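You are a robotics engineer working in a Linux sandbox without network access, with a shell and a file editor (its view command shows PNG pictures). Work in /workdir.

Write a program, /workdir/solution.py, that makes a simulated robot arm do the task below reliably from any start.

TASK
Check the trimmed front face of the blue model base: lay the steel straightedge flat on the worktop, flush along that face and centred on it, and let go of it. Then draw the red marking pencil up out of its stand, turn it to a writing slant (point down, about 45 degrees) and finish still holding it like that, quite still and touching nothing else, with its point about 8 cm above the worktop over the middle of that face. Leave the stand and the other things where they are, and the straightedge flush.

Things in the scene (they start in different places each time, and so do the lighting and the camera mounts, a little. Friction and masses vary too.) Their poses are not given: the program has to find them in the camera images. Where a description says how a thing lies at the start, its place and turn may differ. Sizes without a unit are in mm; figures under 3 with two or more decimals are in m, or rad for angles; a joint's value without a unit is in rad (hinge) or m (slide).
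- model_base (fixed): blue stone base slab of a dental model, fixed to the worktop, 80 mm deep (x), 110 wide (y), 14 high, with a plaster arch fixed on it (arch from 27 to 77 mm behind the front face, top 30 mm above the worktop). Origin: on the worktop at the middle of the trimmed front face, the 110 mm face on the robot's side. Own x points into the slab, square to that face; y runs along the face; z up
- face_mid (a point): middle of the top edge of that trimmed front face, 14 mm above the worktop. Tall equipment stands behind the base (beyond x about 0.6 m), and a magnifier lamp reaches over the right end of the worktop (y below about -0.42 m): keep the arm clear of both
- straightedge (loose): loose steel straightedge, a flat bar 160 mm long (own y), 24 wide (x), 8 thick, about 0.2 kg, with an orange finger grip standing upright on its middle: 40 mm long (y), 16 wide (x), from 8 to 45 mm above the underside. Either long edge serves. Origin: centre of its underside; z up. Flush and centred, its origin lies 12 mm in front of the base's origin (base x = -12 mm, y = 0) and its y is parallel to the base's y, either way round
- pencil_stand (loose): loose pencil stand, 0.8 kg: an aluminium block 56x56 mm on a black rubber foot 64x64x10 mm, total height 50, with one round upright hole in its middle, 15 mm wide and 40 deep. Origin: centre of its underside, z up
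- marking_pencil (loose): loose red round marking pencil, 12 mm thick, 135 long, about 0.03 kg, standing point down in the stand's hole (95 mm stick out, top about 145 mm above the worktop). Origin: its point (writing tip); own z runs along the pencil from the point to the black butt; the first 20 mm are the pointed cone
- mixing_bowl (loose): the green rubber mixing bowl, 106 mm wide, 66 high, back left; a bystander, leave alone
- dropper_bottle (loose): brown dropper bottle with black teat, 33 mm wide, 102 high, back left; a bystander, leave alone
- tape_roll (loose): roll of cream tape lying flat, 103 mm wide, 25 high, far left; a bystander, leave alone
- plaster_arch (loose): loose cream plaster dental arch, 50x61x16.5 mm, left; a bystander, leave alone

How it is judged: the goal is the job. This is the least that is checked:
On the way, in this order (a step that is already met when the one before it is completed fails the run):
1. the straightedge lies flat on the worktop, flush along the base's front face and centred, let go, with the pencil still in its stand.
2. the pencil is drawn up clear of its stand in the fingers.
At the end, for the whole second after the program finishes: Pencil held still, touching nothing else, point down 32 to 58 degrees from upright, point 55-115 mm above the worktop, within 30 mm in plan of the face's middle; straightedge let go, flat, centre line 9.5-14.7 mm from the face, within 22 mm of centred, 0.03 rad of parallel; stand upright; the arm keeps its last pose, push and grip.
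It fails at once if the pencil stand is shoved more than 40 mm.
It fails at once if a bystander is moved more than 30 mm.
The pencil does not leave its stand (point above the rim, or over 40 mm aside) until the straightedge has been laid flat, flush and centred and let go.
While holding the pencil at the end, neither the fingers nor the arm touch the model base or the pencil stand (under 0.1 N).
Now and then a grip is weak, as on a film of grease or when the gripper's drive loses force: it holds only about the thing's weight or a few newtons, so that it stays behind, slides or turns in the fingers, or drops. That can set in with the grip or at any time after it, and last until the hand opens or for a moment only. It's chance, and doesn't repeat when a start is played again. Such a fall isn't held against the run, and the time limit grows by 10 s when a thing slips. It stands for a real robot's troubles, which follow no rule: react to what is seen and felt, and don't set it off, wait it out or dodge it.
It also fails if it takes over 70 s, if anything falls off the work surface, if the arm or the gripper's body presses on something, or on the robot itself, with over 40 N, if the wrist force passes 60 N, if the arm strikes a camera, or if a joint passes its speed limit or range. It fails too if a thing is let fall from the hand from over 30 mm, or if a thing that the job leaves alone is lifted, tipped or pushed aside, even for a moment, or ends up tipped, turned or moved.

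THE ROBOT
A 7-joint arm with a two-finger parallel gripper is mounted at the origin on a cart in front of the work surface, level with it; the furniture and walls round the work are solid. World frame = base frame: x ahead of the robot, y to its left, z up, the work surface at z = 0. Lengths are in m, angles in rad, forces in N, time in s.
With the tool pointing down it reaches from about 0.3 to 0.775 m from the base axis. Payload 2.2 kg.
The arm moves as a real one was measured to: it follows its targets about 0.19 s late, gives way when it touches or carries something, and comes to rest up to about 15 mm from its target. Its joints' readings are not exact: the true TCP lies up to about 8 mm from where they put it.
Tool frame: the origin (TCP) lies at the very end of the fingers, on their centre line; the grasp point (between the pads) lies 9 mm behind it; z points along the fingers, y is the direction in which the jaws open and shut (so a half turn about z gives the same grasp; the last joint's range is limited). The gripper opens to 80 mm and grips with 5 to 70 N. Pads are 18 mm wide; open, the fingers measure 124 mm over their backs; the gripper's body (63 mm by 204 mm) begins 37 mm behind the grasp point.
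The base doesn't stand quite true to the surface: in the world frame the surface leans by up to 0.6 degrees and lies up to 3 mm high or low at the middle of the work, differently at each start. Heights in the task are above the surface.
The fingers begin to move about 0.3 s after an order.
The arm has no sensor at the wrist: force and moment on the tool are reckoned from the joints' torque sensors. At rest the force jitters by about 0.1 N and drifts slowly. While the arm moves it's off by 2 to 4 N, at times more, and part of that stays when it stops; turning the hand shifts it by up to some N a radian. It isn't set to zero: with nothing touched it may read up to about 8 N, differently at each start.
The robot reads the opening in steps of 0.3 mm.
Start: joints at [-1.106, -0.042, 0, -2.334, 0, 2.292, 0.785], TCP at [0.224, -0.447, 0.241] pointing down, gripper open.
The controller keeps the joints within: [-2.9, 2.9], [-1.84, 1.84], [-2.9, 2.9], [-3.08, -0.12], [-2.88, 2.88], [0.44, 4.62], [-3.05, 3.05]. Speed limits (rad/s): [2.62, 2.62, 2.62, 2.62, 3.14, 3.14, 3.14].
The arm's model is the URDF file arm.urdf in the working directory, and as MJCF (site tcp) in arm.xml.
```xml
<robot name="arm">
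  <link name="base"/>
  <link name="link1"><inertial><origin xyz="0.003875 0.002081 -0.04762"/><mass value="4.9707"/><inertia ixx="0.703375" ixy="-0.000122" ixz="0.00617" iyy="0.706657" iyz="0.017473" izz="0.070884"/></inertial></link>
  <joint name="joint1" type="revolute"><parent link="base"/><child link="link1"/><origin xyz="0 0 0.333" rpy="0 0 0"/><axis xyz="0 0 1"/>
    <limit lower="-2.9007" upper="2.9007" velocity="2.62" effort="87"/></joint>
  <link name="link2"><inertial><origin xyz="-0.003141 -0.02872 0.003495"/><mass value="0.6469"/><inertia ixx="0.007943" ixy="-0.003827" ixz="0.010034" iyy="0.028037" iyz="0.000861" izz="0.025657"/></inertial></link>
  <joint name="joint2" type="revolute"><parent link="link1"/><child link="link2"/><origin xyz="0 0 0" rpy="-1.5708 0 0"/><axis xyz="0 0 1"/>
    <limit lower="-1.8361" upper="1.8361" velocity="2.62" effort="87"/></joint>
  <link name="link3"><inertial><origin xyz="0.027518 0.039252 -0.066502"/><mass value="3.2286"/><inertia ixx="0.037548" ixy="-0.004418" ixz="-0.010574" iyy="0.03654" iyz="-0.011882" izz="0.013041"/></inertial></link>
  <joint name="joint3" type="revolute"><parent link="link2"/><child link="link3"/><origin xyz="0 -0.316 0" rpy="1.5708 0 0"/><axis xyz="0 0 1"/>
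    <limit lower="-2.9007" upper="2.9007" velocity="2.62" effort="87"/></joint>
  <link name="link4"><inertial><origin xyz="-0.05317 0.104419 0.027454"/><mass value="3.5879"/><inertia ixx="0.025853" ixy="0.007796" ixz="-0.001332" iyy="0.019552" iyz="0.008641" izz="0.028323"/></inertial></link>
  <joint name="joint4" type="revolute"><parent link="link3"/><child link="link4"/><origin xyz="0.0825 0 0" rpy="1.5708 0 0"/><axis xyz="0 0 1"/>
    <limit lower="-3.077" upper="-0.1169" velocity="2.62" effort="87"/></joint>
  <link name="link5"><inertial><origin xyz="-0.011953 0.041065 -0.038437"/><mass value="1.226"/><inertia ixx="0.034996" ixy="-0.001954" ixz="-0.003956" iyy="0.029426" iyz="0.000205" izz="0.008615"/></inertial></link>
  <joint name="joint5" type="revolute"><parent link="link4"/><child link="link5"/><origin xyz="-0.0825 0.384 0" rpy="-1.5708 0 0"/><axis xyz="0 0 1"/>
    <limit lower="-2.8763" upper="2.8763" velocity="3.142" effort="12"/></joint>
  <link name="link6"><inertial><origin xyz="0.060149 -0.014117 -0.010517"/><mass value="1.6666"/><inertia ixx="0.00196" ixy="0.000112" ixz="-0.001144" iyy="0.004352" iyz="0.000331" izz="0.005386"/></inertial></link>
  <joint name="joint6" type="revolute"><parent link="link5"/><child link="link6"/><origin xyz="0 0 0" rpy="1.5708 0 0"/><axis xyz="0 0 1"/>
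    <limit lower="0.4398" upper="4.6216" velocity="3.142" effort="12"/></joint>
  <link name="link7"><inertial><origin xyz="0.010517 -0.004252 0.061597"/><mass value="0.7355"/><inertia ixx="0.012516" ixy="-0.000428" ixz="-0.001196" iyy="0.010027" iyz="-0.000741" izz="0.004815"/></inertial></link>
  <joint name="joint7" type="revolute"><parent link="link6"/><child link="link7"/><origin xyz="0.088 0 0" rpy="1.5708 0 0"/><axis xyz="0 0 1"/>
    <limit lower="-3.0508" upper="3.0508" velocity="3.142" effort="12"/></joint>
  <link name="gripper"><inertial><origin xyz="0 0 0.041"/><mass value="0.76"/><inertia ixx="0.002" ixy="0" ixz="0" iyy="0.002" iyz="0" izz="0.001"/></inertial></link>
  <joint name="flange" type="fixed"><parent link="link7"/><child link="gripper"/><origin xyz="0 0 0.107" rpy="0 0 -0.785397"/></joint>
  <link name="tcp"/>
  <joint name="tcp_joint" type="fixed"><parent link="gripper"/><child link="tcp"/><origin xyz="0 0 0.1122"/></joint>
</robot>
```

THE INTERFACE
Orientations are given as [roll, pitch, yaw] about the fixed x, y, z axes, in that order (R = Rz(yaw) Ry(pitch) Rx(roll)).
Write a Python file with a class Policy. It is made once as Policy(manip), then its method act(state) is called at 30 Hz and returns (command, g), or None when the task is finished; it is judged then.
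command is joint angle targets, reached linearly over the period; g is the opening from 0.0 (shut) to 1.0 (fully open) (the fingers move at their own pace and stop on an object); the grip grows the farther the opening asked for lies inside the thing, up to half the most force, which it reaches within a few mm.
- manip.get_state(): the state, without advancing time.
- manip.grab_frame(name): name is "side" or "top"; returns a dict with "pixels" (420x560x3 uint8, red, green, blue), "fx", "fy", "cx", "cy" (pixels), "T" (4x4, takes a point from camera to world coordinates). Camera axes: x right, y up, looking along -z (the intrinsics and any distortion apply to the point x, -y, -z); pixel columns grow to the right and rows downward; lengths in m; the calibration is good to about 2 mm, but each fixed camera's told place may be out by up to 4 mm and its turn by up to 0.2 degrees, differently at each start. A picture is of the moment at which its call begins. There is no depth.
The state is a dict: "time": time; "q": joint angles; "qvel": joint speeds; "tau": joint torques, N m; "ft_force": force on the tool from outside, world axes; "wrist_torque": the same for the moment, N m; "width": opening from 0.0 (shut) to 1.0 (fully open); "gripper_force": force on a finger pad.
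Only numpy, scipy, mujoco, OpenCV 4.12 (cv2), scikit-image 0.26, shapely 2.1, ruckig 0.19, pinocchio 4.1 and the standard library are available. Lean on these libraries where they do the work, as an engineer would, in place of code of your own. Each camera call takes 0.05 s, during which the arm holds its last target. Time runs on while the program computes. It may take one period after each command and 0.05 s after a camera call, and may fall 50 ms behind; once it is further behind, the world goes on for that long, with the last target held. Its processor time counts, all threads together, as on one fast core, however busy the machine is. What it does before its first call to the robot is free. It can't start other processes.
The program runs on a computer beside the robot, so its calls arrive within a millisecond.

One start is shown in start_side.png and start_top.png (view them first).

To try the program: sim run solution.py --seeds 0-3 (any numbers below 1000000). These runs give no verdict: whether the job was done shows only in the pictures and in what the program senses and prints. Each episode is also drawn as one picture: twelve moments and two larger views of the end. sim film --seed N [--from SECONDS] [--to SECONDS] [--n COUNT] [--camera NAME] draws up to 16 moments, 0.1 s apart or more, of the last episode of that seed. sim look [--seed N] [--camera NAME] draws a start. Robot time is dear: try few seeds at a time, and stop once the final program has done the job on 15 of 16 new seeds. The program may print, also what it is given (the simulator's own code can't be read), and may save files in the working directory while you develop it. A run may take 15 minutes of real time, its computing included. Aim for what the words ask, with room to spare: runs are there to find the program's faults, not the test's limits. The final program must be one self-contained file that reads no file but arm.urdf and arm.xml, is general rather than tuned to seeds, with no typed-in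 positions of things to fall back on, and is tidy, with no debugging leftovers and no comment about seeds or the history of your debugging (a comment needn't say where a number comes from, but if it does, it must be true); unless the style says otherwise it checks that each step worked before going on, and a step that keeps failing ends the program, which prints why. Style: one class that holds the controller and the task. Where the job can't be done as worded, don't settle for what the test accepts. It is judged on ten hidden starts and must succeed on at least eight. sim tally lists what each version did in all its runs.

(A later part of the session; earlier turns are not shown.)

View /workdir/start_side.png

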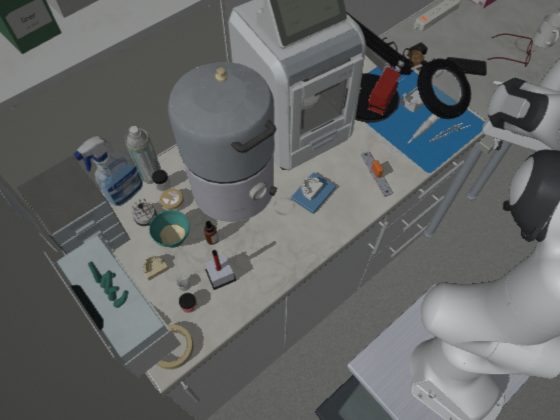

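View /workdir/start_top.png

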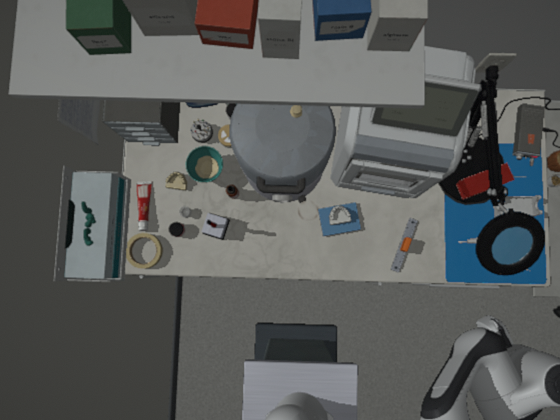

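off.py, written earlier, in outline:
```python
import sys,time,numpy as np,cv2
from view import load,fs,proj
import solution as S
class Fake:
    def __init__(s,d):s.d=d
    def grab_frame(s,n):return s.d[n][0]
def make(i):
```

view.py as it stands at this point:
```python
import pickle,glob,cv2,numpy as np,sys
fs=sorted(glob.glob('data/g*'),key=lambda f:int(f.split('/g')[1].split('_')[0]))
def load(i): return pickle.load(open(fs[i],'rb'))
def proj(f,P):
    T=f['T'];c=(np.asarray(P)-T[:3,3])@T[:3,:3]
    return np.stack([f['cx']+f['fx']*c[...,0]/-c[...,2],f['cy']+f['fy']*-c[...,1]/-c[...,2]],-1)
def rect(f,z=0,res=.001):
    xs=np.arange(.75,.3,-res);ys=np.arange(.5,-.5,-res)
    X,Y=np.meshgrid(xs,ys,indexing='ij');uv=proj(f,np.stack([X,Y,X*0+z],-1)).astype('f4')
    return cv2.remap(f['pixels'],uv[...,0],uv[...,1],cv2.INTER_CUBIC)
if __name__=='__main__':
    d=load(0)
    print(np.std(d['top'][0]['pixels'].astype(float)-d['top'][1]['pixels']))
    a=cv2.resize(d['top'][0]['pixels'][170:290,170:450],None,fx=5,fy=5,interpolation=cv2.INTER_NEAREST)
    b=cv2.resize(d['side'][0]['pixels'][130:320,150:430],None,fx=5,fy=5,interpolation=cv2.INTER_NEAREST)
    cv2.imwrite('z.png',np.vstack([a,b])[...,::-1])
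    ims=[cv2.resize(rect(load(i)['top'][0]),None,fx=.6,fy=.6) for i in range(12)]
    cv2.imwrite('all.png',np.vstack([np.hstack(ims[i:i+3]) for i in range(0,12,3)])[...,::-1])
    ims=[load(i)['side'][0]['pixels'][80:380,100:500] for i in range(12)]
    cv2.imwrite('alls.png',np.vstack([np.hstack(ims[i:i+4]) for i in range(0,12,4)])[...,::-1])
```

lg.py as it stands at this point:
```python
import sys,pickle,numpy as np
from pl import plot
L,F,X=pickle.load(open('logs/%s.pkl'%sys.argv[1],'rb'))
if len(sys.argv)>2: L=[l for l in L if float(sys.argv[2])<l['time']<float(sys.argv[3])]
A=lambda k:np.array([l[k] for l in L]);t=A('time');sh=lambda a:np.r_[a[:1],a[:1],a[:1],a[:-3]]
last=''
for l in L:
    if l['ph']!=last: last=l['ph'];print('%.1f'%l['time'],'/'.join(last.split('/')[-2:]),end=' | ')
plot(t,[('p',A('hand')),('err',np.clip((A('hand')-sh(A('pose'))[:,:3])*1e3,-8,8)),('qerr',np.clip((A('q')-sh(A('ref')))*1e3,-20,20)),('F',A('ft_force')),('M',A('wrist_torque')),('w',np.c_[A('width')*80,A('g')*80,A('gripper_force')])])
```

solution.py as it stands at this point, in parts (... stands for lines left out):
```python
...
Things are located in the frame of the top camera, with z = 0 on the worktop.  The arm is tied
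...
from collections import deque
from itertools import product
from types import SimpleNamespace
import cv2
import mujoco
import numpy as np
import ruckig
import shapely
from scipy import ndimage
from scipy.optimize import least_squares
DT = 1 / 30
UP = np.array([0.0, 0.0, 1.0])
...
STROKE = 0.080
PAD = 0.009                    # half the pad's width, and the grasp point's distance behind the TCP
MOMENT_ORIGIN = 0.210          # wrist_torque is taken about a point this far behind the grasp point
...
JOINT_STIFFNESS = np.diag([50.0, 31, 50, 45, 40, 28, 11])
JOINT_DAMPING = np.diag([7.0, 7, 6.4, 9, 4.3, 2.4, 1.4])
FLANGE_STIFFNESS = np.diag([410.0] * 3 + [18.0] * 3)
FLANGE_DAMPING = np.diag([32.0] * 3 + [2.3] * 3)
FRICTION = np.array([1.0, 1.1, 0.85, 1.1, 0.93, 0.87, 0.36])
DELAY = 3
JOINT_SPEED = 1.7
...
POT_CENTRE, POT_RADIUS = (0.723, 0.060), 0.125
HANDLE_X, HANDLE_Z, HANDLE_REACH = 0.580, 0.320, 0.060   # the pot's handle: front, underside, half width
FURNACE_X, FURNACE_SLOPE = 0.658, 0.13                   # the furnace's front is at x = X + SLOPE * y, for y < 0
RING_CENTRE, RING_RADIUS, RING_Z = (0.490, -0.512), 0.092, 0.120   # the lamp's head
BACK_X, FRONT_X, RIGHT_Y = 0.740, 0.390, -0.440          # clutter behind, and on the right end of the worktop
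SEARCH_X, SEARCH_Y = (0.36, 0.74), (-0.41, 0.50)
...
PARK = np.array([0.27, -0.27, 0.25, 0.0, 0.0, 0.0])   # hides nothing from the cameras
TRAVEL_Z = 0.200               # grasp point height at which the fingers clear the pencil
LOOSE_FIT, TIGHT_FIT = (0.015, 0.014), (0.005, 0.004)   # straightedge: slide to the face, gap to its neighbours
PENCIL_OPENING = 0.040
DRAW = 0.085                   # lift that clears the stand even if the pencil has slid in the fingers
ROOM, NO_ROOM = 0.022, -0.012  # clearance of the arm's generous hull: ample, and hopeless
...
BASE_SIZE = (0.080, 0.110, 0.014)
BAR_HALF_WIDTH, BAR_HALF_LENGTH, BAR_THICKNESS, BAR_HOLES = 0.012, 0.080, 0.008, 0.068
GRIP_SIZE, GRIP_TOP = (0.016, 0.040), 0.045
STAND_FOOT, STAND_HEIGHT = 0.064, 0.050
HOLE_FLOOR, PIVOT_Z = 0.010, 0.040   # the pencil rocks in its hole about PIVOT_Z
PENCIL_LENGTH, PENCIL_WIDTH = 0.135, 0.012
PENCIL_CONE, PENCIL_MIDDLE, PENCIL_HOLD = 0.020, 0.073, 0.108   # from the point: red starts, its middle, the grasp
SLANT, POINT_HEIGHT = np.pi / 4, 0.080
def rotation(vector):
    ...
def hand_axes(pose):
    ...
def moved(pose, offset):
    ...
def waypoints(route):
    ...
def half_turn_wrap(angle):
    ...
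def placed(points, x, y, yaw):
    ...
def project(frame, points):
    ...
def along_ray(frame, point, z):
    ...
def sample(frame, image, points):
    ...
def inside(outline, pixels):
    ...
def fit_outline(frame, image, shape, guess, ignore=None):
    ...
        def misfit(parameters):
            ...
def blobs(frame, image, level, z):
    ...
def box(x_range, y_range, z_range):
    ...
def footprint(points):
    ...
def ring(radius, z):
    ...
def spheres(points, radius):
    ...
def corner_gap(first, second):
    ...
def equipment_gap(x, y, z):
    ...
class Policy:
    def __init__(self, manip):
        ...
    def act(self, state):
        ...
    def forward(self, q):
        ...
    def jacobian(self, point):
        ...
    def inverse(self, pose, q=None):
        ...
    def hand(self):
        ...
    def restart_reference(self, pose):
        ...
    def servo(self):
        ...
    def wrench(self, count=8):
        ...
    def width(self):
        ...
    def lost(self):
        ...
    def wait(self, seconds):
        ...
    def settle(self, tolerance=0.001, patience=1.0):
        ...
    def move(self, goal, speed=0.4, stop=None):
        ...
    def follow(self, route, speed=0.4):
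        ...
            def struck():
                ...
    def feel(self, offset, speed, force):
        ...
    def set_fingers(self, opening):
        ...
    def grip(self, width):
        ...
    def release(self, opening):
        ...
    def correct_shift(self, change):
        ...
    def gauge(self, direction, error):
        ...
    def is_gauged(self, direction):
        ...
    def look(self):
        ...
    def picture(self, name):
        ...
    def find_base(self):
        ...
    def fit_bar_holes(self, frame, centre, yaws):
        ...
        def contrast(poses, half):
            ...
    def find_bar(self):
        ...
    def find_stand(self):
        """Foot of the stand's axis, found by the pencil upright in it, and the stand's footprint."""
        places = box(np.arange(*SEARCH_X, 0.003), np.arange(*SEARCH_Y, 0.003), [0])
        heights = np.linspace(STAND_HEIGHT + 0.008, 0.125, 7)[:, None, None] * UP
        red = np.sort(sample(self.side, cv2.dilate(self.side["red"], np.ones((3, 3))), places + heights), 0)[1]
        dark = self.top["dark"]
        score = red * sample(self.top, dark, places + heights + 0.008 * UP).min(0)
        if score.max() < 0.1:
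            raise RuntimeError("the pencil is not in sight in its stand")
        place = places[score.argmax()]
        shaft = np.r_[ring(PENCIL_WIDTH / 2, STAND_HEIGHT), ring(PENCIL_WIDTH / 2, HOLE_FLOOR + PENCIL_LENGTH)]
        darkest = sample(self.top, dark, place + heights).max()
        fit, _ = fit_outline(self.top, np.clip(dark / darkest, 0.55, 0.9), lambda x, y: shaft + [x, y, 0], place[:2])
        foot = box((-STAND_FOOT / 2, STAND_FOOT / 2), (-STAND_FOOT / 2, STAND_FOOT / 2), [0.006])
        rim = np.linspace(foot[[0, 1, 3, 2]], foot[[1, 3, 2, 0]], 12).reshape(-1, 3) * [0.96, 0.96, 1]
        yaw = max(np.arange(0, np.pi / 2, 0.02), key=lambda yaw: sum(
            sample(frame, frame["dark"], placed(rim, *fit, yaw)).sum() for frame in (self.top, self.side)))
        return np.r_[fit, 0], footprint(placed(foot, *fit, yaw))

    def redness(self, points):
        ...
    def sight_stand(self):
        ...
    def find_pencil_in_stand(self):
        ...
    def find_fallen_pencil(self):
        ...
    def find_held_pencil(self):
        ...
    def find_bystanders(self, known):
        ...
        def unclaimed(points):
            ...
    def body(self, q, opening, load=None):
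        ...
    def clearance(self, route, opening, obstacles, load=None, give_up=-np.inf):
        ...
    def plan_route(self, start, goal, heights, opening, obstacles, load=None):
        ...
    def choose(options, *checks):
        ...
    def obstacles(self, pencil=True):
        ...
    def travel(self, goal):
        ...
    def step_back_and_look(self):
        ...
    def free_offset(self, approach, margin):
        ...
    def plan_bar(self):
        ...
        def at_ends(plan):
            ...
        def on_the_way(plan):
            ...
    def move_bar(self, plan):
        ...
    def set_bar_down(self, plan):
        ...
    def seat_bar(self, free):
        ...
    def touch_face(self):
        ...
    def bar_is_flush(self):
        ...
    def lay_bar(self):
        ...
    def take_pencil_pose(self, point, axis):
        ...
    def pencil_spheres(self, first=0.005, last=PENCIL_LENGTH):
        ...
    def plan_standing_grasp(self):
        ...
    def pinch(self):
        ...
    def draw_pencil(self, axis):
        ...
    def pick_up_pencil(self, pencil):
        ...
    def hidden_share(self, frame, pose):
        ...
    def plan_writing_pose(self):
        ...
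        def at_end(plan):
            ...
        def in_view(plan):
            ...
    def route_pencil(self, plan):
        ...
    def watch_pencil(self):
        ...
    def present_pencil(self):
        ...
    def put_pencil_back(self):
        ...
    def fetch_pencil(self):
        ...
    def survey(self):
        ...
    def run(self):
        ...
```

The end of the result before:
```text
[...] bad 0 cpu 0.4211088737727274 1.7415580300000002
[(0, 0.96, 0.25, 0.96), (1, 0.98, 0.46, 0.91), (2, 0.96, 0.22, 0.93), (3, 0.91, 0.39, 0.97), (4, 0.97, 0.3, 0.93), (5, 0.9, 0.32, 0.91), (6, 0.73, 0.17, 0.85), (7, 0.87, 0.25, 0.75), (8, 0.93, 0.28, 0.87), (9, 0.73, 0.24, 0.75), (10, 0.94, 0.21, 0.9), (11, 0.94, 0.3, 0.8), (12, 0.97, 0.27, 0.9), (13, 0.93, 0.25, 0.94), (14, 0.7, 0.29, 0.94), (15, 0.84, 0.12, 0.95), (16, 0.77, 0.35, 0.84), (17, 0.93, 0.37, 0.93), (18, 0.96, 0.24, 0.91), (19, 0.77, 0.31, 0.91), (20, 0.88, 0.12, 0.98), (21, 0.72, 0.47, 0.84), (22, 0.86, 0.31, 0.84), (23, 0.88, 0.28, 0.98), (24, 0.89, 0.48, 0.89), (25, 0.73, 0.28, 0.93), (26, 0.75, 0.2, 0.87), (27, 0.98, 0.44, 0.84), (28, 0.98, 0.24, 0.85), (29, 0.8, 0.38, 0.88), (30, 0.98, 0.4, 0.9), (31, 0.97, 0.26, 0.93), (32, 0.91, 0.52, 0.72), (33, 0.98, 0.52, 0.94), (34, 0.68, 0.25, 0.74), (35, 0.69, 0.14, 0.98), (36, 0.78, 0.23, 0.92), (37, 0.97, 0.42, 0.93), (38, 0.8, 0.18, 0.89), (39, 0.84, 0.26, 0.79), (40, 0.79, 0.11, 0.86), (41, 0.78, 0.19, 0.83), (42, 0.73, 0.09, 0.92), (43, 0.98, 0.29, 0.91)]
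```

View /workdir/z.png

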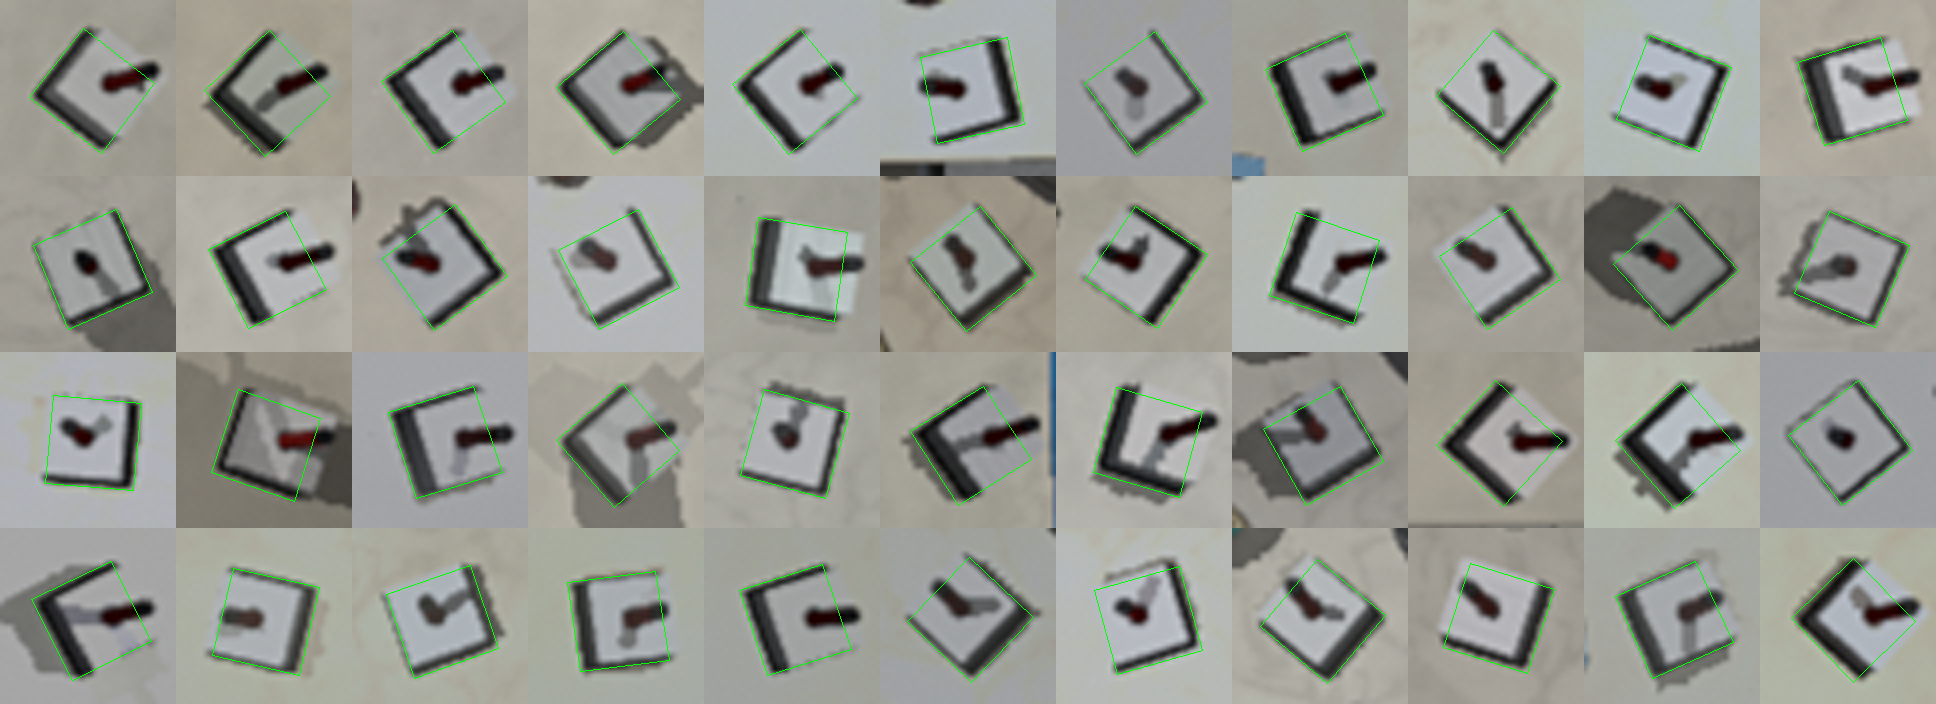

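```bash
cd /workdir; sed -i 's/if score.max() < 0.1:/if score.max() < 0.35:/' solution.py
cat > chk.py <<'E'
# compare the stand and bystanders between first and last pictures, and show the end
import sys,pickle,numpy as np,cv2,solution as S
from off import *
from view import rect
rows=[]
for a in sys.argv[1:]:
    L,F,X=pickle.load(open('logs/%s.pkl'%a,'rb'));T=[f for f in F if f['name']=='top'];r=[]
    for f in(F[0],):r.append(rect(f)[:370,50:950])
    k=[f for f in T if np.linalg.norm(S.Policy(None).forward(f['st']['q'])[0][:2]-S.PARK[:2])<.03]
    b=rect(T[-1])[:370,50:950];d=cv2.addWeighted(r[0],2,b,-2,128)
    rows.append(cv2.resize(np.hstack([b,d]),None,fx=1,fy=1,interpolation=cv2.INTER_AREA))
cv2.imwrite('z.png',np.vstack(rows)[...,::-1])
E
cat solution.py hook.py > dev.py; for s in 32 12 22; do sim run dev.py --seeds $s; done; python3 lg.py 394198 12 26; python3 chk.py $(ls -t logs | head -3 | sed 's/.pkl//')
```

View /workdir/p.png

View /workdir/z.png

```text
seed 32: ran (56.87 s, 0.73 s of it while the program computed)
  peaks (forces smoothed over 0.04 s; joint_speed as a share of its limit): {'wrist_N': 9.06, 'joint_speed': 0.46}
  printed:
      t 0.0 shift [-0.4  1.8  0. ] at [ 0.22 -0.44  0.25  0.    0.   -1.11]
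    Straightedge: gap -74.6 mm, off centre -191.7 mm, skew -1.186 rad
    A neighbour keeps the straightedge 8 mm off centre.
      t 16.7 shift [-0.4  1.8 -2.6] at [0.44 0.01 0.02 0.   0.   3.02]
      t 18.8 shift [-4.5  2.3 -2.6] at [0.46 0.01 0.02 0.   0.   3.02]
      t 23.8 shift [-3.6 10.  -2.6] at [ 0.27 -0.26  0.25  0.    0.    0.  ]
    Straightedge: gap 0.5 mm, off centre -19.2 mm, skew 0.006 rad
    A neighbour keeps the straightedge 8 mm off centre.
      t 40.1 shift [-3.6  9.7 -2.6] at [ 0.27 -0.27  0.25  0.    0.    0.  ]
    Straightedge: gap 0.5 mm, off centre -8.3 mm, skew 0.003 rad
    A neighbour keeps the straightedge 8 mm off centre.
      pinch dF [-0.24 -0.21  0.01] gave [0. 0.] w 11.4 cmd 11.2 f 12.4
      held (np.float64(0.0), 119, np.float64(0.32))
      held (np.float64(-0.0), 118, np.float64(0.32))
    Pencil: slant 44 deg, point off its aim by [ 4.  8. -5.] mm
    log 408888
seed 32 drawn, picture: /workdir/pics/film_53_32.png
1 run
seed 12: ran (40.5 s, 0.63 s of it while the program computed)
  peaks (forces smoothed over 0.04 s; joint_speed as a share of its limit): {'wrist_N': 13.11, 'joint_speed': 0.45}
  printed:
      t 0.0 shift [-0.4  0.9  0. ] at [ 0.22 -0.45  0.25  0.    0.   -1.11]
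    Straightedge: gap -130.9 mm, off centre 352.7 mm, skew -0.438 rad
      t 20.0 shift [-0.4  0.9 -3.1] at [ 0.42 -0.09  0.02  0.    0.   -0.19]
      t 21.6 shift [-5.1  1.9 -3.1] at [ 0.42 -0.09  0.02  0.    0.   -0.19]
      t 25.2 shift [-4.3  6.2 -3.1] at [ 0.27 -0.27  0.25  0.    0.   -0.  ]
    Straightedge: gap 0.5 mm, off centre 4.3 mm, skew 0.003 rad
      pinch dF [-0.24  0.58  0.53] gave [-0.1 -0.1] w 11.4 cmd 11.2 f 12.1
      held (np.float64(-8.0), 113, np.float64(0.38))
      held (np.float64(-8.0), 113, np.float64(0.38))
    Pencil: slant 45 deg, point off its aim by [ 6.  3. -2.] mm
    log 394198
seed 12 drawn, picture: /workdir/pics/film_54_12.png
1 run
seed 22: ran (49.84 s, 0.51 s of it while the program computed)
  peaks (forces smoothed over 0.04 s; joint_speed as a share of its limit): {'wrist_N': 10.49, 'joint_speed': 0.46}
  printed:
      t 0.0 shift [ 0.1 -0.2  0. ] at [ 0.22 -0.45  0.25  0.    0.   -1.11]
    Straightedge: gap -78.1 mm, off centre -177.8 mm, skew 1.247 rad
    The straightedge slipped out of the fingers.
    Straightedge: gap 21.5 mm, off centre 3.3 mm, skew -0.014 rad
      t 26.7 shift [ 0.1 -0.2 -1.9] at [ 0.41 -0.09  0.02  0.    0.    0.11]
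      t 28.5 shift [-5.1 -0.8 -1.9] at [ 0.42 -0.09  0.02  0.    0.    0.11]
      t 32.1 shift [-5.4  2.  -1.9] at [ 0.27 -0.27  0.25  0.    0.    0.  ]
    Straightedge: gap 0.3 mm, off centre 3.0 mm, skew 0.001 rad
      pinch dF [-0.16 -1.3   0.26] gave [0.  0.1] w 11.7 cmd 11.4 f 10.7
      held (np.float64(-4.0), 122, np.float64(0.36))
      held (np.float64(-4.0), 123, np.float64(0.36))
    Pencil: slant 46 deg, point off its aim by [ 4. 14. -8.] mm
      held (np.float64(-4.0), 123, np.float64(0.36))
      held (np.float64(-4.0), 123, np.float64(0.36))
    Pencil: slant 44 deg, point off its aim by [-0. -0. -0.] mm
    log 431311
seed 22 drawn, picture: /workdir/pics/film_55_22.png
1 run
12.0 set_bar_down/move | 12.5 set_bar_down/wait | 12.8 feel/move | 14.6 set_bar_down/move | 14.9 set_bar_down/wait | 15.2 feel/move | 16.5 set_bar_down/seat_bar | 17.7 set_bar_down/move | 17.9 set_bar_down/wait | 18.3 set_fingers/wait | 18.7 release/set_fingers | 19.1 touch_face/move | 19.5 touch_face/wait | 19.7 feel/move | 20.0 touch_face/move | 20.3 touch_face/wait | 20.6 feel/move | 21.6 touch_face/move | 21.9 move_bar/move | 22.7 follow/move | 25.1 step_back_and_look/wait | 25.2 follow/move |
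```

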